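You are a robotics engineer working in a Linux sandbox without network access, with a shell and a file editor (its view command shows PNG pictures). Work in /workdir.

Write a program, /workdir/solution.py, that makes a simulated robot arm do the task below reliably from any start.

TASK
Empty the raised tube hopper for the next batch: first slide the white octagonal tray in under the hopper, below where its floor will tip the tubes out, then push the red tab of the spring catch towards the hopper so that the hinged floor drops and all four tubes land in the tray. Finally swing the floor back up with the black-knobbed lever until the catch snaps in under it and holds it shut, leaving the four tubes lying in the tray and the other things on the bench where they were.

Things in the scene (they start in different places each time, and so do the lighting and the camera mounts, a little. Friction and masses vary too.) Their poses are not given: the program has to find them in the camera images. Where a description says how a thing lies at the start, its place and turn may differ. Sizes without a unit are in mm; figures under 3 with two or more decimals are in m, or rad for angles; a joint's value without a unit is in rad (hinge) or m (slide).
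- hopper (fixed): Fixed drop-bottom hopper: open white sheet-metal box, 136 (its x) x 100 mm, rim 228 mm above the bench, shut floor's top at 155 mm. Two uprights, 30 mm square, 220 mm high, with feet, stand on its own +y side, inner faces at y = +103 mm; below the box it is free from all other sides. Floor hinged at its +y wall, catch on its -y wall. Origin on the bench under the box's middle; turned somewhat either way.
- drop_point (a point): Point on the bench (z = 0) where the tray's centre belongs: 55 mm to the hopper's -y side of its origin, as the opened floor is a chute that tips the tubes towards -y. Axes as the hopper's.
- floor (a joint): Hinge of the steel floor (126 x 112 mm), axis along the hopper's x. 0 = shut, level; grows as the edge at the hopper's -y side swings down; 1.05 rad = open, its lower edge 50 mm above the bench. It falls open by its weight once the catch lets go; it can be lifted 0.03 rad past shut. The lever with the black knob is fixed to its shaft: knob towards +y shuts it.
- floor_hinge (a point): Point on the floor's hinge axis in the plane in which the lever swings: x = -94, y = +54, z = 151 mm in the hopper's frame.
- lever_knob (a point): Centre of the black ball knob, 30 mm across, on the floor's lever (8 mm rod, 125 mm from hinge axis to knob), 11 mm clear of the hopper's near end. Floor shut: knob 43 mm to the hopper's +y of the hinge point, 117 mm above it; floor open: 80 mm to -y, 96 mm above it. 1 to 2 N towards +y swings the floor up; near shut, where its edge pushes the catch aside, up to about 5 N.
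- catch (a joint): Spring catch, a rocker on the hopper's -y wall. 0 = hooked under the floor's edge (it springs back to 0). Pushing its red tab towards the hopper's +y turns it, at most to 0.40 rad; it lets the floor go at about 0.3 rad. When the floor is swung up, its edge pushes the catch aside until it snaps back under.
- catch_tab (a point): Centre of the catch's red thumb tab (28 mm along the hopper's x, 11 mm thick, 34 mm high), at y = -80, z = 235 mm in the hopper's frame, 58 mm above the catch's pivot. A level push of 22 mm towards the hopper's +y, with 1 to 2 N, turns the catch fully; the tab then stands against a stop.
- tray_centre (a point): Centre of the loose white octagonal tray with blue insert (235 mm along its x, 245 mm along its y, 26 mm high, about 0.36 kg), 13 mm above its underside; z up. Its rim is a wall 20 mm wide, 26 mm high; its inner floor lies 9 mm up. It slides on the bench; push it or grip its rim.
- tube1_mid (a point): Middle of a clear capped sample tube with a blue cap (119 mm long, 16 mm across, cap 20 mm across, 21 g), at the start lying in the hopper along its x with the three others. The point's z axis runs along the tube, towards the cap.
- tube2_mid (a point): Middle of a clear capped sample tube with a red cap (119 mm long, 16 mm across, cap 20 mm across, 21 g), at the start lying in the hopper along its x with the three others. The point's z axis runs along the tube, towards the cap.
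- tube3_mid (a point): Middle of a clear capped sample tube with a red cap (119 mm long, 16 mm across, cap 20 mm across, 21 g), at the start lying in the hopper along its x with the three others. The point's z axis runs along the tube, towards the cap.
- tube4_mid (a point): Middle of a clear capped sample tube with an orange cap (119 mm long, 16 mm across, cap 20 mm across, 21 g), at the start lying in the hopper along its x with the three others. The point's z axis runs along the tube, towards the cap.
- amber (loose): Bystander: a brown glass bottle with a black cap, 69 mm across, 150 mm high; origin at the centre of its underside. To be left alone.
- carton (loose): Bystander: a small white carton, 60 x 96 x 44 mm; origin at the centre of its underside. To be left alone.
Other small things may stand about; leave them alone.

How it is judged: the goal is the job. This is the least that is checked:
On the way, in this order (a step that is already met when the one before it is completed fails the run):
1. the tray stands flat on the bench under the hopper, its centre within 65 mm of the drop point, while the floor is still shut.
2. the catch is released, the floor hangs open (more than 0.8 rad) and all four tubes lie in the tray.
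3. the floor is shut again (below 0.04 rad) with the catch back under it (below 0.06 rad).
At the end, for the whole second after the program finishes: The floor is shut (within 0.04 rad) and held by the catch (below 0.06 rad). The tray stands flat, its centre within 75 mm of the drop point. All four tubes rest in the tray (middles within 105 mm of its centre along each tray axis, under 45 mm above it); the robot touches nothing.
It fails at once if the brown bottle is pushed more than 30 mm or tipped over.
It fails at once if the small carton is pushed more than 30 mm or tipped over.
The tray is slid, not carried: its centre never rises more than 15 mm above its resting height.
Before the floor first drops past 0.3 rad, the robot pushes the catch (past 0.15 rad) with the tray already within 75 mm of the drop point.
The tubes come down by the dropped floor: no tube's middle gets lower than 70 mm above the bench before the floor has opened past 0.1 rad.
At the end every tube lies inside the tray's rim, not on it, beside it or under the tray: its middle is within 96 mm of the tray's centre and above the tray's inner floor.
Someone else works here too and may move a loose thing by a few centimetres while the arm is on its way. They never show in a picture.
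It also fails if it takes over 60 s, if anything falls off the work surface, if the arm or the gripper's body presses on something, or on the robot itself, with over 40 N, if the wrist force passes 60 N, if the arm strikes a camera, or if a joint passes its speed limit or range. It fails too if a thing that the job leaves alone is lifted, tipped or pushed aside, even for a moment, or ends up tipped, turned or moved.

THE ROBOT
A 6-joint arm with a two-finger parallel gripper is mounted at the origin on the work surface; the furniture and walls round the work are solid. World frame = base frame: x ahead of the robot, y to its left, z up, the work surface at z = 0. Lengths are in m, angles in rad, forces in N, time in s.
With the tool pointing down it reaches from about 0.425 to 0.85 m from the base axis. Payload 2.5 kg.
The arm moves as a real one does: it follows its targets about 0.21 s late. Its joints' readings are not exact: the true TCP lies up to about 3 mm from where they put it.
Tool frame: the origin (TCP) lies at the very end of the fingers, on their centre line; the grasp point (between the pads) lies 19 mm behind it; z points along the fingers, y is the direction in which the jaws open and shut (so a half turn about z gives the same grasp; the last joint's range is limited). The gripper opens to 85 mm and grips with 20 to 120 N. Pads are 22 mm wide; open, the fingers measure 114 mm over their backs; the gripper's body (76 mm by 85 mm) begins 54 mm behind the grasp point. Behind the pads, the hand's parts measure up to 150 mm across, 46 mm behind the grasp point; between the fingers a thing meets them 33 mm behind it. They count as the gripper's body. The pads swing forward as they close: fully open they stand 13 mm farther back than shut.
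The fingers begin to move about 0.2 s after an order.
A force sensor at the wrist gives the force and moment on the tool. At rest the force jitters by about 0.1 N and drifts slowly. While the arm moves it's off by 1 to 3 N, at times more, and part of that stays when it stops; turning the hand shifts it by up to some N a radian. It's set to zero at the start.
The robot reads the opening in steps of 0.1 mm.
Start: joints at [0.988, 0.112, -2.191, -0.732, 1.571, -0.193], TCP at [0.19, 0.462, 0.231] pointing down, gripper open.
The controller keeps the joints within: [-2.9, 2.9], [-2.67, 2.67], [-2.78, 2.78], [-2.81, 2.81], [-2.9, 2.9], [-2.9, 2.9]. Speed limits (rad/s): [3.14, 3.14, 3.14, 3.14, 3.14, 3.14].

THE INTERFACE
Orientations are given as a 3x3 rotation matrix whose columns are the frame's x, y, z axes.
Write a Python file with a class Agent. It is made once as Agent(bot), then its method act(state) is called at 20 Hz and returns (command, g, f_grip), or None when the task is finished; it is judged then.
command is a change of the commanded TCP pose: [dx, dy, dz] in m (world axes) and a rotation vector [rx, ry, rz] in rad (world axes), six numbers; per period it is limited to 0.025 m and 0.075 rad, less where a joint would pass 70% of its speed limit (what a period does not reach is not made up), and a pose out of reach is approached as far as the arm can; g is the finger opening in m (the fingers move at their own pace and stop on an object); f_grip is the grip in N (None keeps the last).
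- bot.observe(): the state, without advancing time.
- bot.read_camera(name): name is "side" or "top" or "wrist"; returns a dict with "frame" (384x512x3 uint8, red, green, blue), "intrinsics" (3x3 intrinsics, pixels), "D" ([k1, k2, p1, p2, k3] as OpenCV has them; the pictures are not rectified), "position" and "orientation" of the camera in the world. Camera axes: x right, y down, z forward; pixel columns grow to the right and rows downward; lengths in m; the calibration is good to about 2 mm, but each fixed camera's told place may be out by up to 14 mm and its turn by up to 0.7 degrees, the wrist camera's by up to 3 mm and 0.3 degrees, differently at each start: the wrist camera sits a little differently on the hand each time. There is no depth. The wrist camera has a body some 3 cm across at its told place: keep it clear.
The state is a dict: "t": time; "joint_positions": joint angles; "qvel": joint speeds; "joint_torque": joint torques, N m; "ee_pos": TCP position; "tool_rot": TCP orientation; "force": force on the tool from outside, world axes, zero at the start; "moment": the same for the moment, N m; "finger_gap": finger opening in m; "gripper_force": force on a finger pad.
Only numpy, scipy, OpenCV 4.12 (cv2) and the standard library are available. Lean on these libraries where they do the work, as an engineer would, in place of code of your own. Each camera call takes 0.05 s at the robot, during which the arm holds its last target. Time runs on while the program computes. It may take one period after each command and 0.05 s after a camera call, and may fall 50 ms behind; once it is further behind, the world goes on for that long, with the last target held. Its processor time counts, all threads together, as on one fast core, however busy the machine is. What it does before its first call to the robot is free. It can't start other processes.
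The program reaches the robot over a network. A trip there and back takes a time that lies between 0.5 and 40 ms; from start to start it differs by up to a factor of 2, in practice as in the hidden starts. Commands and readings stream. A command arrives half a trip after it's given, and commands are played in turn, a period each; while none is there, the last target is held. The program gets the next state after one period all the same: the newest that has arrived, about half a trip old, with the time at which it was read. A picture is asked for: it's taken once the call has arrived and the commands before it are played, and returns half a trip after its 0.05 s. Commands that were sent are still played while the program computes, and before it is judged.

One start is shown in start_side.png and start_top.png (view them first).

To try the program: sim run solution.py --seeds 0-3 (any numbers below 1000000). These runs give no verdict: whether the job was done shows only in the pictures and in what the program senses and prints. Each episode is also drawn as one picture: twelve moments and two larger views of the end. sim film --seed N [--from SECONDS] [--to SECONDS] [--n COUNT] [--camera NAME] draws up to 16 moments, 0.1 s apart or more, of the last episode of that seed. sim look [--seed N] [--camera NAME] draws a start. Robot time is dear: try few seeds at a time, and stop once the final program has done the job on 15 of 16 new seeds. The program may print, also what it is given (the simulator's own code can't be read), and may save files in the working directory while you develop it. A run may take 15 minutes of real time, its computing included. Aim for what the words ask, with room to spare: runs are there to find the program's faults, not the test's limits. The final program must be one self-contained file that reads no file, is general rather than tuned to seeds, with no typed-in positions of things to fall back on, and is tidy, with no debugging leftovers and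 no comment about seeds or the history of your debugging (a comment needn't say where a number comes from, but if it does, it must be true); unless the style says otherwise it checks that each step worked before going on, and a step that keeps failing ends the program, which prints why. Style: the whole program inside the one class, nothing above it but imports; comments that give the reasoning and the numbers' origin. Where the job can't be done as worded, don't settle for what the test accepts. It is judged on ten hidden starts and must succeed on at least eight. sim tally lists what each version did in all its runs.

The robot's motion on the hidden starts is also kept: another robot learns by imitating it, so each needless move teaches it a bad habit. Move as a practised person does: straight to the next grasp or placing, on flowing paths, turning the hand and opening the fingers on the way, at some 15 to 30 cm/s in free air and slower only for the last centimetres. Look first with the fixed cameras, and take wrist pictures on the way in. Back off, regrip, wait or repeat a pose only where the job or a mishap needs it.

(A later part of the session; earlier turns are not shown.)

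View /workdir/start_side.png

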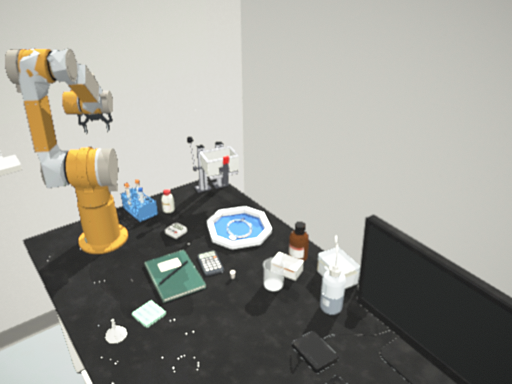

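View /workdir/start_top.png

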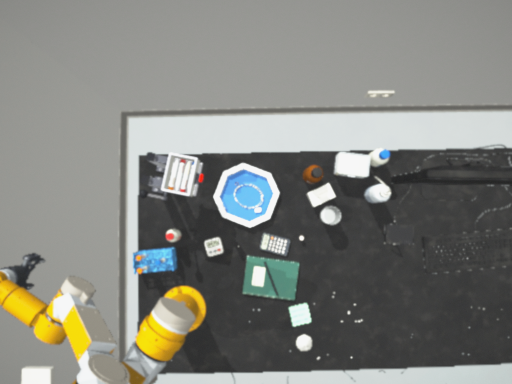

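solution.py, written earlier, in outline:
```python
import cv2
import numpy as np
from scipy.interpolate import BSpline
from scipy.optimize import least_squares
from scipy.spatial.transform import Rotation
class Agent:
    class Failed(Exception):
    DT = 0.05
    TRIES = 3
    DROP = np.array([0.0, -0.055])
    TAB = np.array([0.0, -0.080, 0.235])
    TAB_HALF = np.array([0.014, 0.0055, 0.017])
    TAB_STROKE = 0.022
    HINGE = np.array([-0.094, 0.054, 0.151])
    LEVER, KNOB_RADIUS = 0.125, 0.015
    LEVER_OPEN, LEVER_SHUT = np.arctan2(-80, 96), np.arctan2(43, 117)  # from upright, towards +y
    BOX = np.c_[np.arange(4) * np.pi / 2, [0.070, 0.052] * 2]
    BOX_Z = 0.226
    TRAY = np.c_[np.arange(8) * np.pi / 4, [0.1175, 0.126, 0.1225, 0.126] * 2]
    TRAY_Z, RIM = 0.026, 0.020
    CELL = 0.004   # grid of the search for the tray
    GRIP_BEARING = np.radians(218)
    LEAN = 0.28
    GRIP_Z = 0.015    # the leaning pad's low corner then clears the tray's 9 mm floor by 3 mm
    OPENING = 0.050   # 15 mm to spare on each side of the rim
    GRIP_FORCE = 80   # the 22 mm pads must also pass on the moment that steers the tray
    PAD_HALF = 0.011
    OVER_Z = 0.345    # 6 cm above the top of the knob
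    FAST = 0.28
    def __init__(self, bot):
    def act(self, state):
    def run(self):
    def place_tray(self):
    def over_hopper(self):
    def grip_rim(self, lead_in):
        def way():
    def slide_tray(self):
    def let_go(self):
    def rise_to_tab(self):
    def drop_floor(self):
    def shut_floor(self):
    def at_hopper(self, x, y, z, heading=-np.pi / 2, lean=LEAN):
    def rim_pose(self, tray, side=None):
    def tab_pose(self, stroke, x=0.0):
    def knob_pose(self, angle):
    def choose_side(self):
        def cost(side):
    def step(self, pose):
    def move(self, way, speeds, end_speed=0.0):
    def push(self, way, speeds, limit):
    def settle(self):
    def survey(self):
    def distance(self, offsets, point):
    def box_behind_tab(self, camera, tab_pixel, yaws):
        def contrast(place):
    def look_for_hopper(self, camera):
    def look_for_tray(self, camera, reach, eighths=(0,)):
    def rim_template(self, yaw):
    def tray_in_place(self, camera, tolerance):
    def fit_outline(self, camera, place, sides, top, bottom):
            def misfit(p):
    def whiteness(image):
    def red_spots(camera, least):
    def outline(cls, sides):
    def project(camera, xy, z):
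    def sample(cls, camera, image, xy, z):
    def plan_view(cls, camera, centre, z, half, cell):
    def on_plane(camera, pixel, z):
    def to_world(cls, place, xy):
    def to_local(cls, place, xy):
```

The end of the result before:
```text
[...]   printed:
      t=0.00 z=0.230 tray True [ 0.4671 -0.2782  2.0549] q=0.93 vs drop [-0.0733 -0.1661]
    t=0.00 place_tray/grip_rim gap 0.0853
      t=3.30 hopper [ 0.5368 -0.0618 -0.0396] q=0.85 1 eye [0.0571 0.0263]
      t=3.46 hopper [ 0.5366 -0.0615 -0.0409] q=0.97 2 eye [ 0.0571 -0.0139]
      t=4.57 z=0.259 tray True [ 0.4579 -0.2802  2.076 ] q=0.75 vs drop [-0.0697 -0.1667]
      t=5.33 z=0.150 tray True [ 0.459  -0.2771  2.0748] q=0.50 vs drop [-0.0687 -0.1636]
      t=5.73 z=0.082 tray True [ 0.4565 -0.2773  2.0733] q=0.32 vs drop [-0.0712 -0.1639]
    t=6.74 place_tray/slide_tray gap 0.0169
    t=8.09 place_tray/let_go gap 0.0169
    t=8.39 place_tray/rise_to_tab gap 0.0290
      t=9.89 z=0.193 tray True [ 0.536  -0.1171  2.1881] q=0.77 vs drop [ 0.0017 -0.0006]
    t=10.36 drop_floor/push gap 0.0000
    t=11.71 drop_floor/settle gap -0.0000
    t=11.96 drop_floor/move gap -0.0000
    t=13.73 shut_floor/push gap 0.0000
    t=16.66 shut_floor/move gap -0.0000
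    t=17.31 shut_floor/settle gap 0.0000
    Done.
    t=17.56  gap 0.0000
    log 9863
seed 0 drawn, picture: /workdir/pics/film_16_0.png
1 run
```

```bash
cd /workdir; cat > show.py <<'E'
import sys,pickle,numpy as np,cv2
from solution import Agent as A
np.set_printoptions(precision=1,suppress=True,linewidth=160)
L,P,h=pickle.load(open(f'd/r{sys.argv[1]}.pkl','rb'))
W=[]
for c in P[2:]:
    f=c['frame'][...,::-1].copy()
    if c['n']=='side': f=cv2.resize(f[100:244,130:322],(512,384),interpolation=cv2.INTER_CUBIC)
    cv2.putText(f,'%.2f'%c['t'],(5,378),0,.6,(0,255,255),2);W.append(f)
while len(W)%3:W.append(W[0]*0)
cv2.imwrite('a.png',np.vstack([np.hstack(W[i:i+3]) for i in range(0,len(W),3)]))
if len(sys.argv)>2:
  for s,p,n,c in L:
    if float(sys.argv[2])<s['t']<float(sys.argv[3]):
        f=s['force'];print('%.2f'%s['t'],n[-18:],np.r_[A.to_local(h,p),p[2]]*1e3,np.r_[A.to_local(h,s['ee_pos']),s['ee_pos'][2]]*1e3,np.r_[A.to_local(np.r_[0,0,h[2]],f),f[2]],'%.1f %.0f'%(s['finger_gap']*1e3,s['gripper_force']))
E
python3 show.py 9863 5.7 18
```

View /workdir/a.png

View /workdir/pics/film_16_0.png

```text
5.73 lace_tray/grip_rim [-165.9 -277.    45.9] [-164.4 -278.9   82.3] [ 3.4 -8.3 -0.1] 50.0 0
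5.84 lace_tray/grip_rim [-166.4 -277.    40.8] [-164.8 -278.3   66.8] [ 3.  -8.6 -2.3] 50.0 0
5.89 lace_tray/grip_rim [-166.8 -277.    36.1] [-165.1 -277.9   61.3] [ 2.1 -8.6 -1. ] 50.0 0
5.94 lace_tray/grip_rim [-167.  -277.    31.8] [-164.9 -278.    57. ] [ 3.3 -7.6 -0.5] 50.0 0
5.99 lace_tray/grip_rim [-167.2 -277.    27.9] [-164.8 -278.3   52.7] [ 3.3 -7.3 -0.5] 50.0 0
6.04 lace_tray/grip_rim [-167.3 -277.    24.3] [-165.  -278.1   48. ] [ 3.1 -7.8 -0.7] 50.0 0
6.09 lace_tray/grip_rim [-167.3 -277.    21.1] [-165.4 -277.9   43.3] [ 2.7 -7.2 -1.2] 50.0 0
6.14 lace_tray/grip_rim [-167.4 -277.    18.2] [-165.7 -277.9   38.8] [ 1.7 -7.6 -1.1] 50.0 0
6.19 lace_tray/grip_rim [-167.4 -277.    16.4] [-166.  -277.7   34.6] [ 2.1 -8.3 -1. ] 50.0 0
6.24 lace_tray/grip_rim [-167.4 -277.    15. ] [-166.2 -277.4   30.6] [ 1.7 -8.  -1. ] 50.0 0
6.29 lace_tray/grip_rim [-167.4 -277.    15. ] [-166.4 -277.    26.9] [ 1.6 -8.6 -0.9] 50.0 0
6.34 lace_tray/grip_rim [-167.4 -277.    15. ] [-166.6 -276.8   23.8] [ 1.9 -8.  -1.1] 50.0 0
6.39 lace_tray/grip_rim [-167.4 -277.    15. ] [-166.8 -276.6   21.1] [ 2.3 -7.9 -1.6] 50.0 0
6.44 lace_tray/grip_rim [-167.4 -277.    15. ] [-166.9 -276.4   19.3] [ 2.  -7.7 -1.8] 50.0 0
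6.49 lace_tray/grip_rim [-167.4 -277.    15. ] [-166.9 -276.4   18.1] [ 1.9 -7.6 -1.8] 50.0 0
6.54 lace_tray/grip_rim [-167.4 -277.    15. ] [-166.8 -276.5   17.5] [ 2.1 -8.  -1.3] 45.3 0
6.59 lace_tray/grip_rim [-167.4 -277.    15. ] [-166.7 -276.5   17.2] [ 2.2 -7.8 -1.5] 38.1 0
6.64 lace_tray/grip_rim [-167.4 -277.    15. ] [-166.7 -276.5   16.9] [ 2.4 -7.8 -1.1] 30.5 0
6.69 lace_tray/grip_rim [-167.4 -277.    15. ] [-166.7 -276.5   16.8] [ 2.6 -7.7 -1.1] 23.0 0
6.74 ce_tray/slide_tray [-167.  -276.1   15. ] [-166.3 -276.7   17.1] [ 2.4 -7.6 -2. ] 16.9 83
6.79 ce_tray/slide_tray [-165.9 -274.1   15. ] [-166.3 -276.8   17.1] [ 2.7 -7.6  0.7] 16.9 81
6.84 ce_tray/slide_tray [-164.1 -270.5   15. ] [-166.2 -276.8   17. ] [ 1.2 -6.4  5.1] 16.9 82
6.89 ce_tray/slide_tray [-161.5 -265.5   15. ] [-166.3 -276.8   17. ] [ 1.5 -6.6  5.4] 16.9 82
6.94 ce_tray/slide_tray [-158.2 -259.    15. ] [-166.3 -276.8   17. ] [ 1.1 -9.6  3. ] 16.9 81
6.99 ce_tray/slide_tray [-154.5 -251.8   15. ] [-165.8 -275.9   17.1] [  0.4 -10.6   4.6] 16.9 82
7.04 ce_tray/slide_tray [-150.8 -244.6   15. ] [-164.4 -273.7   17.1] [  0.5 -11.4   6.8] 16.9 82
7.09 ce_tray/slide_tray [-147.1 -237.3   15. ] [-162.3 -270.3   17. ] [ -0.1 -11.1   9.4] 16.9 82
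7.14 ce_tray/slide_tray [-143.3 -230.1   15. ] [-159.7 -265.8   17. ] [  0.1 -11.   10.5] 16.9 82
7.19 ce_tray/slide_tray [-139.6 -222.9   15. ] [-156.6 -260.1   17. ] [  0.4 -10.9  10.5] 16.9 82
7.24 ce_tray/slide_tray [-135.9 -215.7   15. ] [-153.3 -253.9   17. ] [  0.7 -10.4   8.6] 16.9 82
7.29 ce_tray/slide_tray [-132.2 -208.5   15. ] [-149.9 -247.3   17. ] [  0.  -11.2   9. ] 16.9 82
7.34 ce_tray/slide_tray [-128.5 -201.3   15. ] [-146.3 -240.4   17. ] [  2.3 -11.4   9.8] 16.9 82
7.39 ce_tray/slide_tray [-124.7 -194.    15. ] [-142.6 -233.4   17. ] [  0.2 -10.3  11.4] 16.9 82
7.44 ce_tray/slide_tray [-121.  -186.8   15. ] [-138.9 -226.4   17. ] [-0.1 -9.4  9.1] 16.9 82
7.49 ce_tray/slide_tray [-117.3 -179.6   15. ] [-135.2 -219.2   17. ] [  0.6 -10.4  10.6] 16.9 82
7.54 ce_tray/slide_tray [-113.6 -172.5   15. ] [-131.4 -212.1   17. ] [  1.1 -10.1   9.2] 16.9 82
7.59 ce_tray/slide_tray [-110.  -165.5   15. ] [-127.7 -204.9   17. ] [  0.8 -10.8   9.2] 16.9 82
7.64 ce_tray/slide_tray [-106.5 -158.8   15. ] [-123.9 -197.7   17. ] [  0.3 -11.3   9.2] 16.9 82
7.69 ce_tray/slide_tray [-103.3 -152.5   15. ] [-120.2 -190.5   17. ] [ -0.3 -10.4  10.2] 16.9 82
7.74 ce_tray/slide_tray [-100.1 -146.5   15. ] [-116.4 -183.3   17. ] [  0.4 -10.1   9.7] 16.9 82
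7.79 ce_tray/slide_tray [ -97.2 -140.8   15. ] [-112.8 -176.2   17. ] [ 1.1 -9.8  9.4] 16.9 82
7.84 ce_tray/slide_tray [ -94.5 -135.6   15. ] [-109.3 -169.3   17. ] [ 1.8 -9.9  8.2] 16.9 82
7.89 ce_tray/slide_tray [ -92.  -130.8   15. ] [-106.  -162.4   17. ] [ 2.1 -9.   7.3] 16.9 82
7.94 ce_tray/slide_tray [ -90.2 -127.2   15. ] [-102.8 -155.9   17. ] [ 1.3 -9.   5.8] 16.9 82
7.99 ce_tray/slide_tray [ -89.1 -125.2   15. ] [ -99.9 -149.6   17. ] [  0.5 -10.1   3.7] 16.9 82
8.04 ce_tray/slide_tray [ -88.7 -124.3   15. ] [ -97.2 -143.8   17. ] [ 1.6 -9.2  4.3] 16.9 82
8.09 place_tray/let_go [ -88.7 -124.3   15. ] [ -94.8 -138.6   17. ] [ 1.4 -9.   6.3] 16.9 82
8.14 place_tray/let_go [ -88.7 -124.3   15. ] [ -92.7 -134.3   17. ] [ 1.1 -9.7  5.8] 16.9 82
8.19 place_tray/let_go [ -88.7 -124.3   15. ] [ -91.1 -131.1   17. ] [ 1.6 -8.5  6. ] 16.9 82
8.24 place_tray/let_go [ -88.7 -124.3   15. ] [ -90.  -128.8   17. ] [ 1.9 -9.2  6.1] 16.9 82
8.29 place_tray/let_go [ -88.7 -124.3   15. ] [ -89.2 -127.4   17. ] [ 2.1 -9.5  5.5] 16.9 82
8.34 place_tray/let_go [ -88.7 -124.3   15. ] [ -89.3 -125.5   16.3] [ 2.5 -8.1 -0.2] 21.7 0
8.39 e_tray/rise_to_tab [ -88.7 -124.3   16. ] [ -89.4 -124.2   15.8] [ 2.2 -6.9 -1.5] 29.0 0
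8.44 e_tray/rise_to_tab [ -88.6 -124.3   18.4] [ -88.7 -124.2   16.1] [ 2.7 -7.9 -0.7] 36.5 0
8.49 e_tray/rise_to_tab [ -88.6 -124.5   22.7] [ -88.8 -123.8   15.9] [ 2.6 -7.3 -1.1] 43.9 0
8.54 e_tray/rise_to_tab [ -88.5 -125.1   28.7] [ -88.8 -123.5   15.9] [ 2.8 -7.3 -1.2] 49.6 0
8.59 e_tray/rise_to_tab [ -88.2 -126.2   35.9] [ -89.  -123.3   16.2] [ 2.8 -7.5 -2. ] 50.0 0
8.64 e_tray/rise_to_tab [ -87.8 -127.8   43.2] [ -89.5 -122.9   17.5] [ 2.4 -8.3 -2.5] 50.0 0
8.69 e_tray/rise_to_tab [ -87.3 -129.9   50.5] [ -89.4 -123.    20.6] [ 2.4 -7.6 -2.2] 50.0 0
8.74 e_tray/rise_to_tab [ -86.6 -132.5   57.7] [ -88.9 -123.2   25.2] [ 3.6 -7.2 -1.5] 50.0 0
8.79 e_tray/rise_to_tab [ -85.9 -135.5   64.9] [ -88.1 -123.9   31. ] [ 3.9 -6.9 -1.6] 50.0 0
8.84 e_tray/rise_to_tab [ -85.  -139.1   72. ] [ -87.4 -125.2   37.3] [ 2.1 -7.1 -2.2] 50.0 0
8.89 e_tray/rise_to_tab [ -84.  -143.1   79.1] [ -86.9 -126.8   43.9] [ 2.3 -8.3 -1.6] 50.0 0
8.94 e_tray/rise_to_tab [ -82.9 -147.6   86.1] [ -86.3 -128.8   50.6] [ 1.4 -7.9 -1.7] 50.0 0
8.99 e_tray/rise_to_tab [ -81.7 -152.6   93.2] [ -85.6 -131.4   57.5] [ 2.2 -8.5 -0. ] 50.0 0
9.04 e_tray/rise_to_tab [ -80.  -157.6  100.6] [ -84.8 -134.3   64.5] [ 2.  -7.9 -0.2] 50.0 0
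9.09 e_tray/rise_to_tab [ -77.7 -161.8  108.4] [ -84.  -137.7   71.5] [ 1.5 -8.6 -0.4] 50.0 0
9.14 e_tray/rise_to_tab [ -74.7 -165.2  116.6] [ -83.  -141.6   78.5] [ 3.1 -7.6 -0.4] 50.0 0
9.19 e_tray/rise_to_tab [ -71.2 -167.8  125.1] [ -81.9 -145.9   85.5] [ 2.8 -8.7 -1.8] 45.3 0
9.24 e_tray/rise_to_tab [ -67.  -169.5  133.6] [ -80.5 -150.1   92.7] [ 2.3 -7.5 -2.3] 38.1 0
9.29 e_tray/rise_to_tab [ -62.5 -170.3  142. ] [ -78.6 -154.3  100.2] [ 2.4 -8.2 -2.2] 30.5 0
9.34 e_tray/rise_to_tab [ -57.6 -170.4  150.3] [ -76.2 -158.   107.9] [ 2.4 -7.8 -1.5] 23.0 0
9.39 e_tray/rise_to_tab [ -52.5 -169.8  158.4] [ -73.3 -161.1  115.9] [ 0.6 -9.  -0.4] 15.5 0
9.44 e_tray/rise_to_tab [ -47.2 -168.7  166.2] [ -69.9 -163.6  124. ] [ 1.5 -7.8  0.3] 8.0 0
9.49 e_tray/rise_to_tab [ -41.8 -167.1  173.8] [ -66.1 -165.3  132.3] [ 0.2 -8.3 -0.4] 1.0 0
9.54 e_tray/rise_to_tab [ -36.3 -165.1  181. ] [ -61.8 -166.4  140.5] [ 2.3 -8.2 -2.9] 0.0 0
9.59 e_tray/rise_to_tab [ -31.  -162.7  188. ] [ -57.4 -167.2  148.5] [ 3.4 -9.2 -0.1] 0.0 0
9.64 e_tray/rise_to_tab [ -26.  -159.9  194.7] [ -52.8 -167.3  156.5] [  3.5 -10.3  -0.4] 0.0 0
9.69 e_tray/rise_to_tab [ -21.2 -156.7  201.1] [ -47.7 -166.4  164.2] [ 2.  -8.9 -1.1] 0.0 0
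9.74 e_tray/rise_to_tab [ -16.7 -153.   206.9] [ -42.7 -165.1  171.7] [ 1.4 -9.1 -1.3] 0.0 0
9.79 e_tray/rise_to_tab [ -12.7 -148.8  212.2] [ -37.6 -163.3  178.9] [ 0.4 -8.3 -0.9] 0.0 0
9.84 e_tray/rise_to_tab [  -9.2 -144.2  216.9] [ -32.6 -161.   185.9] [ 0.9 -8.3 -0.4] 0.0 0
9.89 e_tray/rise_to_tab [  -6.3 -139.1  220.7] [ -27.8 -158.4  192.5] [-0.4 -8.7 -1.7] 0.0 0
10.01 e_tray/rise_to_tab [  -4.  -133.9  223.8] [ -17.6 -150.6  206.2] [ 0.2 -7.2 -2.1] 0.0 0
10.06 e_tray/rise_to_tab [  -2.3 -128.8  226. ] [ -14.6 -147.8  210.4] [ 0.9 -7.5 -0.7] 0.0 0
10.11 e_tray/rise_to_tab [  -1.2 -123.9  227.4] [ -12.4 -144.9  213.5] [ 1.  -9.8 -1.7] 0.0 0
10.16 e_tray/rise_to_tab [  -0.5 -119.6  228.3] [ -10.1 -141.1  216.5] [-0.1 -7.8 -2.5] 0.0 0
10.21 e_tray/rise_to_tab [  -0.2 -115.8  228.7] [  -7.8 -137.   219.5] [-0.6 -8.3 -1.3] 0.0 0
10.26 e_tray/rise_to_tab [  -0.  -112.6  229. ] [  -5.8 -132.7  222.2] [-0.9 -8.5 -1.9] 0.0 0
10.31 e_tray/rise_to_tab [   0.  -110.1  229. ] [  -4.  -128.4  224.6] [ 0.4 -9.5 -1.3] 0.0 0
10.36 drop_floor/push [  -0.  -108.6  229. ] [  -2.6 -124.2  226.7] [ 0.6 -9.7 -1.1] 0.0 0
10.41 drop_floor/push [   0.  -107.1  229. ] [  -1.9 -120.   227.7] [-0.5 -8.2 -0.6] 0.0 0
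10.46 drop_floor/push [   0.  -105.7  229. ] [  -1.4 -116.3  228.2] [ 0.5 -8.4 -1.9] 0.0 0
10.51 drop_floor/push [   0.  -104.2  229. ] [  -0.8 -113.3  228.7] [ 0.5 -9.2 -0.9] 0.0 0
10.56 drop_floor/push [   0.  -102.7  229. ] [  -0.4 -111.   229.1] [ 0.6 -8.8 -1. ] 0.0 0
10.61 drop_floor/push [   0.  -101.3  229. ] [  -0.2 -108.9  229.4] [ 0.4 -9.4 -1.3] 0.0 0
10.66 drop_floor/push [  0.  -99.8 229. ] [  -0.  -107.1  229.5] [ 0.8 -9.5 -0.8] 0.0 0
10.71 drop_floor/push [ -0.  -98.3 229. ] [   0.1 -105.4  229.6] [ 0.5 -9.3 -0.8] 0.0 0
10.76 drop_floor/push [  0.  -96.8 229. ] [   0.2 -103.8  229.7] [-0.1 -9.4 -0.6] 0.0 0
10.81 drop_floor/push [  0.  -95.4 229. ] [   0.3 -102.3  229.8] [-0.  -9.6 -1.1] 0.0 0
10.86 drop_floor/push [ -0.  -93.9 229. ] [   0.4 -100.8  229.9] [-0.  -9.3 -1.3] 0.0 0
10.91 drop_floor/push [  0.  -92.4 229. ] [  0.4 -99.2 229.9] [ 0.8 -9.3 -1.3] 0.0 0
10.96 drop_floor/push [  0. -91. 229.] [  0.4 -97.7 229.9] [ 0.8 -8.9 -1.5] 0.0 0
11.01 drop_floor/push [  0.  -89.5 229. ] [  0.5 -96.2 230. ] [ 0.3 -9.1 -1.2] 0.0 0
11.06 drop_floor/push [ -0. -88. 229.] [  0.5 -94.7 230. ] [ 0.6 -8.8 -1.2] 0.0 0
11.11 drop_floor/push [  0.  -86.6 229. ] [  0.5 -93.8 230.2] [ -0.3 -10.9  -0.5] 0.0 1
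11.16 drop_floor/push [  0.  -85.1 229. ] [  0.6 -92.6 230.5] [ -0.8 -10.6  -0.1] 0.0 1
11.21 drop_floor/push [ -0.  -83.6 229. ] [  0.7 -91.  230.6] [ -0.3 -10.2  -0.2] 0.0 1
11.26 drop_floor/push [  0.  -82.2 229. ] [  0.8 -89.5 230.6] [ -0.1 -11.4   0.6] -0.0 1
11.31 drop_floor/push [  0.  -80.7 229. ] [  0.8 -87.8 230.5] [  0.1 -11.3   0.5] -0.0 1
11.36 drop_floor/push [ -0.  -79.2 229. ] [  0.8 -86.2 230.4] [  0.2 -10.9   0.3] -0.0 1
11.41 drop_floor/push [ -0.  -77.8 229. ] [  0.7 -84.5 230.3] [  0.8 -10.9  -0.6] -0.0 1
11.46 drop_floor/push [ -0.  -76.3 229. ] [  0.7 -83.  230.2] [  0.7 -10.7  -0.1] -0.0 1
11.51 drop_floor/push [  0.  -74.8 229. ] [  0.7 -81.6 230.3] [  0.3 -10.7  -0.2] -0.0 1
11.56 drop_floor/push [ -0.  -73.4 229. ] [  0.7 -80.1 230.3] [ -0.  -10.7   0.8] -0.0 1
11.61 drop_floor/push [ -0.  -71.9 229. ] [  0.7 -78.6 230.3] [  0.1 -10.7   0.6] -0.0 1
11.66 drop_floor/push [ -0.  -71.1 229. ] [  0.6 -77.  230.1] [  0.7 -11.1   1.6] -0.0 1
11.71 drop_floor/settle [ -0.  -71.1 229. ] [  0.7 -75.9 230.4] [  0.1 -11.6   0.8] -0.0 1
11.76 drop_floor/settle [ -0.  -71.1 229. ] [  0.8 -74.5 230.5] [ -0.  -11.6   2.3] -0.0 1
11.81 drop_floor/settle [ -0.  -71.1 229. ] [  0.8 -73.2 230.6] [ -0.5 -11.3   2.5] -0.0 1
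11.86 drop_floor/settle [ -0.  -71.1 229. ] [  0.7 -72.2 230.5] [  0.3 -11.4   0.6] -0.0 1
11.91 drop_floor/settle [ -0.  -71.1 229. ] [  0.7 -71.3 230.2] [  0.7 -11.3   2.1] -0.0 2
11.96 drop_floor/move [ -0. -72. 229.] [  0.6 -70.9 230.2] [  1.2 -11.4   0.7] -0.0 1
12.13 drop_floor/move [ -0.1 -74.5 229. ] [  0.5 -70.8 230.1] [  1.1 -13.1   0.8] -0.0 2
12.18 drop_floor/move [ -0.3 -78.7 229. ] [  0.5 -70.9 230.1] [  1.2 -13.1   0.5] -0.0 2
12.23 drop_floor/move [ -1.  -84.3 229. ] [  0.5 -70.9 230.1] [  1.2 -13.1   0.5] -0.0 2
12.28 drop_floor/move [ -2.1 -90.1 229. ] [  0.5 -70.9 230.1] [  1.4 -12.   -0.1] -0.0 2
12.33 drop_floor/move [ -3.9 -95.8 229. ] [  0.4 -71.7 230.1] [ 2.1 -9.6 -1.3] -0.0 1
12.38 drop_floor/move [  -6.4 -101.2  229. ] [  0.1 -74.3 230.2] [ 1.1 -9.5 -2.4] 0.0 1
12.43 drop_floor/move [  -9.7 -106.2  229. ] [ -0.4 -78.3 230.1] [ 0.8 -9.6 -1.8] 0.0 1
12.48 drop_floor/move [ -13.9 -110.7  229. ] [ -1.3 -83.1 230. ] [ 0.5 -8.9 -1.9] 0.0 1
12.53 drop_floor/move [ -18.8 -114.3  229. ] [ -2.6 -88.3 230. ] [ 1.  -8.1 -1.5] 0.0 1
12.58 drop_floor/move [ -24.4 -117.1  229. ] [ -4.4 -93.6 229.8] [ 1.  -9.  -1.8] 0.0 0
12.63 drop_floor/move [ -30.4 -119.1  229. ] [ -7.  -98.6 229.2] [-0.1 -8.2 -1.2] 0.0 0
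12.68 drop_floor/move [ -36.6 -120.4  229. ] [ -10.2 -103.6  229.2] [ 0.2 -9.8 -1.6] 0.0 0
12.73 drop_floor/move [ -43.1 -121.   229. ] [ -14.  -108.   229.8] [ 0.5 -9.8 -0.6] 0.0 0
12.78 drop_floor/move [ -49.8 -121.   229. ] [ -18.8 -111.5  229.9] [-0.5 -8.9 -1. ] 0.0 0
12.83 drop_floor/move [ -56.4 -120.4  228.9] [ -24.2 -114.2  230. ] [-0.5 -9.  -0.7] 0.0 0
12.88 drop_floor/move [ -63.  -118.9  228.6] [ -30.  -116.3  230. ] [-0.3 -8.8 -1.1] 0.0 0
12.93 drop_floor/move [ -69.2 -116.4  228.1] [ -36.  -117.7  230.2] [ 0.7 -9.5 -1.4] 0.0 0
12.98 drop_floor/move [ -74.7 -113.   227.5] [ -42.3 -118.4  230.3] [  0.6 -10.   -0.6] 0.0 0
13.03 drop_floor/move [ -79.4 -108.7  226.7] [ -48.8 -118.3  230.2] [ 0.6 -9.7 -0.5] 0.0 0
13.08 drop_floor/move [ -83.2 -104.   225.8] [ -55.4 -117.4  229.8] [ 1.5 -9.1 -0.9] 0.0 0
13.13 drop_floor/move [-86.2 -99.  224.8] [ -61.6 -115.8  229.5] [ 0.1 -9.4 -0.7] 0.0 0
13.18 drop_floor/move [-88.4 -94.1 223.9] [ -67.2 -113.5  229.2] [ 0.  -8.8 -0.7] 0.0 0
13.23 drop_floor/move [-90.1 -89.2 222.9] [ -72.3 -110.4  228.7] [ 0.1 -9.  -1.6] 0.0 0
13.28 drop_floor/move [-91.4 -84.6 222.1] [ -76.9 -106.8  228.1] [-0.2 -8.7 -2.1] 0.0 0
13.33 drop_floor/move [-92.3 -80.1 221.2] [ -80.9 -103.2  227.3] [ 0.4 -9.4 -1.2] 0.0 0
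13.38 drop_floor/move [-92.9 -75.9 220.4] [-84.1 -98.8 226.4] [ 0.3 -8.9 -1.6] 0.0 0
13.43 drop_floor/move [-93.4 -72.  219.7] [-86.7 -94.5 225.5] [-0.6 -8.7 -0.4] 0.0 0
13.48 drop_floor/move [-93.7 -68.3 219. ] [-88.5 -89.9 224.7] [-0.8 -8.3 -1.1] 0.0 0
13.53 drop_floor/move [-93.9 -64.9 218.3] [-89.8 -85.3 223.9] [-0.3 -7.7 -1.9] 0.0 0
13.58 drop_floor/move [-94.  -61.6 217.7] [-90.8 -80.8 222.9] [ 0.1 -8.9 -1.3] 0.0 0
13.63 drop_floor/move [-94.  -59.4 217.3] [-91.6 -76.6 222. ] [-0.4 -8.6 -1.8] 0.0 0
13.68 drop_floor/move [-94.  -58.3 217.1] [-92.2 -72.5 221.2] [ 0.8 -8.7 -1.2] 0.0 0
13.73 shut_floor/push [-94.  -57.6 217.8] [-92.6 -68.8 220.4] [-0.3 -8.5 -1.1] 0.0 0
13.91 shut_floor/push [-94.  -55.9 219.3] [-93.3 -60.2 218.6] [-0.  -8.9 -1.1] 0.0 0
13.96 shut_floor/push [-94.  -53.8 221.4] [-93.3 -59.2 218.5] [-0.5 -9.  -0.7] 0.0 0
14.01 shut_floor/push [-94.  -51.6 223.4] [-93.4 -58.4 218.5] [-0. -9. -1.] 0.0 0
14.06 shut_floor/push [-94.  -49.3 225.4] [-93.3 -57.5 219. ] [ 0.1 -8.4 -1.4] 0.0 0
14.11 shut_floor/push [-94.  -47.  227.4] [-92.9 -56.5 220.3] [ 0.5 -9.  -0.7] 0.0 0
14.16 shut_floor/push [-94.  -44.7 229.5] [-93.  -54.8 221.7] [ 0.3 -8.5 -0.9] 0.0 0
14.21 shut_floor/push [-94.  -42.3 231.6] [-93.4 -52.6 222.8] [ 0.6 -8.9 -1.3] 0.0 0
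14.26 shut_floor/push [-94.  -39.8 233.6] [-93.6 -50.3 224.3] [ 0.4 -9.4 -2. ] 0.0 0
14.31 shut_floor/push [-94.  -37.1 235.7] [-93.6 -48.  226.2] [ 0.1 -8.5 -1. ] 0.0 0
14.36 shut_floor/push [-94.  -34.1 237.9] [-93.6 -45.9 228.2] [ 0.1 -9.3 -1.5] 0.0 0
14.41 shut_floor/push [-94.  -30.9 240.1] [-93.6 -43.9 230.2] [  1.  -10.5  -1.6] 0.0 0
14.46 shut_floor/push [-94.  -27.4 242.4] [-93.5 -41.7 232.5] [ -0.3 -10.4  -1.2] -0.0 1
14.51 shut_floor/push [-94.  -23.5 244.7] [-93.3 -39.3 234.8] [ -0.9 -10.3   0. ] -0.0 1
14.56 shut_floor/push [-94.  -19.3 247. ] [-93.  -36.6 237.2] [ -0.4 -10.3  -1.1] -0.0 1
14.61 shut_floor/push [-94.  -14.8 249.2] [-92.8 -33.7 239.6] [ -0.6 -11.4   0.1] -0.0 1
14.66 shut_floor/push [-94.  -10.2 251.2] [-92.7 -30.5 242. ] [ -0.7 -11.8   0.3] -0.0 1
14.71 shut_floor/push [-94.   -5.4 253.1] [-92.7 -26.7 244.2] [  0.6 -11.4   0.6] 0.0 1
14.76 shut_floor/push [-94.   -0.5 254.8] [-93.  -22.5 246.1] [  0.6 -11.1   0.8] 0.0 1
14.81 shut_floor/push [-94.    4.4 256.3] [-93.4 -18.2 247.8] [  0.9 -10.3   1. ] 0.0 1
14.86 shut_floor/push [-94.    9.4 257.5] [-93.4 -13.8 249.8] [ -0.4 -11.6  -0.5] 0.0 1
14.91 shut_floor/push [-94.   14.5 258.6] [-93.4  -9.3 251.8] [ -0.5 -11.9  -0.2] 0.0 1
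14.96 shut_floor/push [-94.   19.6 259.4] [-93.4  -4.6 253.6] [ -0.  -11.4   1.3] 0.0 1
15.01 shut_floor/push [-94.   24.7 260. ] [-93.4   0.2 255.3] [ -0.1 -11.8   0. ] 0.0 1
15.06 shut_floor/push [-94.   29.7 260.3] [-93.4   5.1 256.7] [  0.1 -10.6   1.6] 0.0 1
15.11 shut_floor/push [-94.   34.3 260.5] [-93.4  10.1 258. ] [ 0.  -9.9  1.5] 0.0 1
15.16 shut_floor/push [-94.   38.4 260.5] [-93.4  15.1 259.1] [ -0.5 -10.    0.6] 0.0 1
15.21 shut_floor/push [-94.   42.  260.3] [-93.4  20.1 259.9] [  0.2 -10.9   1. ] 0.0 1
15.26 shut_floor/push [-94.   45.1 260.1] [-93.4  25.  260.5] [  0.4 -10.6   0.4] 0.0 1
15.31 shut_floor/push [-94.   47.9 259.9] [-93.5  29.8 260.9] [ -0.5 -10.3   0.2] 0.0 1
15.36 shut_floor/push [-94.   50.3 259.6] [-93.5  34.2 261.2] [  1.  -10.9   0.3] 0.0 1
15.41 shut_floor/push [-94.   52.4 259.3] [-93.5  38.2 261.3] [  0.8 -10.9   1.9] 0.0 1
15.46 shut_floor/push [-94.   54.3 259. ] [-93.5  41.7 261.3] [ 1.2 -9.5  1.2] 0.0 1
15.51 shut_floor/push [-94.   56.  258.7] [-93.5  44.9 261.5] [  0.9 -10.5   0.5] 0.0 1
15.56 shut_floor/push [-94.   57.6 258.4] [-93.4  47.7 261.6] [  0.8 -11.    0.8] 0.0 1
15.61 shut_floor/push [-94.   59.  258.1] [-93.3  49.8 261.5] [  0.8 -12.    2.3] 0.0 1
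15.66 shut_floor/push [-94.   60.4 257.7] [-93.2  51.8 261.4] [  0.6 -12.3   2.2] -0.0 1
15.71 shut_floor/push [-94.   61.7 257.4] [-93.1  53.9 261. ] [  0.6 -11.8   3.3] -0.0 1
15.76 shut_floor/push [-94.   62.9 257.1] [-93.1  55.6 260.6] [  1.  -12.1   2.9] -0.0 1
15.81 shut_floor/push [-94.   64.1 256.8] [-93.1  57.3 260.2] [  0.4 -12.2   3.4] -0.0 2
15.86 shut_floor/push [-94.   65.2 256.5] [-93.1  58.8 259.9] [  0.7 -12.3   3.1] -0.0 2
15.91 shut_floor/push [-94.   66.2 256.2] [-93.   60.2 259.5] [  0.9 -12.3   3.3] -0.0 2
15.96 shut_floor/push [-94.   67.3 255.9] [-93.   61.5 259.2] [  0.7 -12.8   3.7] -0.0 2
16.01 shut_floor/push [-94.   68.3 255.6] [-93.   62.8 258.9] [  0.2 -13.4   5. ] -0.0 2
16.06 shut_floor/push [-94.   69.3 255.3] [-93.   64.  258.5] [  1.1 -13.9   4.6] -0.0 2
16.11 shut_floor/push [-94.   70.3 255. ] [-93.3  66.  257.8] [  1.7 -11.    2.3] 0.0 1
16.16 shut_floor/push [-94.   71.2 254.7] [-94.   67.6 256.5] [  0.7 -10.2   0.6] 0.0 0
16.21 shut_floor/push [-94.   72.1 254.4] [-94.3  68.9 255.7] [ 0.5 -9.7 -0.5] 0.0 0
16.26 shut_floor/push [-94.   73.1 254.1] [-94.4  69.9 255.4] [ 0.4 -9.3 -0.4] 0.0 0
16.31 shut_floor/push [-94.   74.  253.9] [-94.1  70.8 255.4] [ 0.3 -9.7  0.1] 0.0 0
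16.36 shut_floor/push [-94.   74.9 253.6] [-93.9  71.6 255.4] [ 0.5 -9.6  0. ] 0.0 0
16.41 shut_floor/push [-94.   75.8 253.3] [-93.8  72.4 255.3] [-0.2 -9.6  0.3] 0.0 0
16.46 shut_floor/push [-94.   76.7 253. ] [-93.7  73.3 255.1] [ 0.  -9.5  0.3] 0.0 0
16.51 shut_floor/push [-94.   77.2 252.8] [-93.7  74.1 254.9] [ 0.4 -8.7  0.3] 0.0 0
16.56 shut_floor/push [-94.   77.6 252.7] [-93.6  74.5 254.8] [ -0.8 -10.9   0.7] -0.0 1
16.61 shut_floor/push [-94.   78.1 252.5] [-93.6  75.5 254.5] [ -0.4 -10.1   0.6] -0.0 1
16.66 shut_floor/move [-94.   77.6 253.2] [-93.5  76.3 254.3] [ -0.7 -10.1   1. ] -0.0 1
16.71 shut_floor/move [-94.   76.2 255.1] [-93.5  77.1 254.1] [-0.6 -9.8  0.9] -0.0 1
16.76 shut_floor/move [-94.   73.8 258.2] [-93.5  77.6 254. ] [ -0.7 -10.2   1.3] -0.0 1
16.81 shut_floor/move [-94.   70.4 262.7] [-93.5  77.6 254. ] [ -0.8 -11.1   1. ] -0.0 1
16.86 shut_floor/move [-94.   66.2 268.2] [-93.6  77.6 254. ] [  0.4 -11.    1.3] -0.0 1
16.91 shut_floor/move [-94.   62.  273.8] [-94.1  77.3 254.4] [  1.8 -10.   -1.4] 0.0 1
16.96 shut_floor/move [-94.   57.8 279.4] [-94.7  75.9 255.8] [  0.4 -10.7  -2.5] 0.0 1
17.01 shut_floor/move [-94.   53.5 285. ] [-94.7  73.7 258.9] [ 0.3 -9.6 -0.9] 0.0 0
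17.06 shut_floor/move [-94.   49.4 290.5] [-94.   71.  263.9] [  0.8 -10.    0.6] 0.0 0
17.11 shut_floor/move [-94.   46.  294.9] [-93.5  67.4 268.9] [ 0.5 -8.4  1.6] 0.0 0
17.16 shut_floor/move [-94.   43.6 298.1] [-93.5  63.6 273.9] [-0.2 -7.8  0.7] 0.0 0
17.21 shut_floor/move [-94.   42.2 300. ] [-93.4  59.7 279.1] [ 0.5 -9.6 -0.9] 0.0 0
17.26 shut_floor/move [-94.   41.7 300.6] [-93.2  55.9 284.2] [ 0.1 -9.6  0.2] 0.0 0
17.31 shut_floor/settle [-94.   41.7 300.6] [-93.   52.3 289. ] [-0.6 -9.4 -0.2] 0.0 0
17.36 shut_floor/settle [-94.   41.7 300.6] [-93.   49.4 293. ] [ -0.1 -10.   -0.1] 0.0 0
17.41 shut_floor/settle [-94.   41.7 300.6] [-93.   47.2 296. ] [ 0.1 -9.4 -0.5] 0.0 0
17.46 shut_floor/settle [-94.   41.7 300.6] [-93.1  45.6 297.9] [ 0.2 -9.3 -0.5] 0.0 0
17.51 shut_floor/settle [-94.   41.7 300.6] [-93.3  44.7 299. ] [ 0.3 -9.1 -0.7] 0.0 0
17.56  [-94.   41.7 300.6] [-93.5  44.  299.7] [ 0.  -8.9 -0.9] 0.0 0
```

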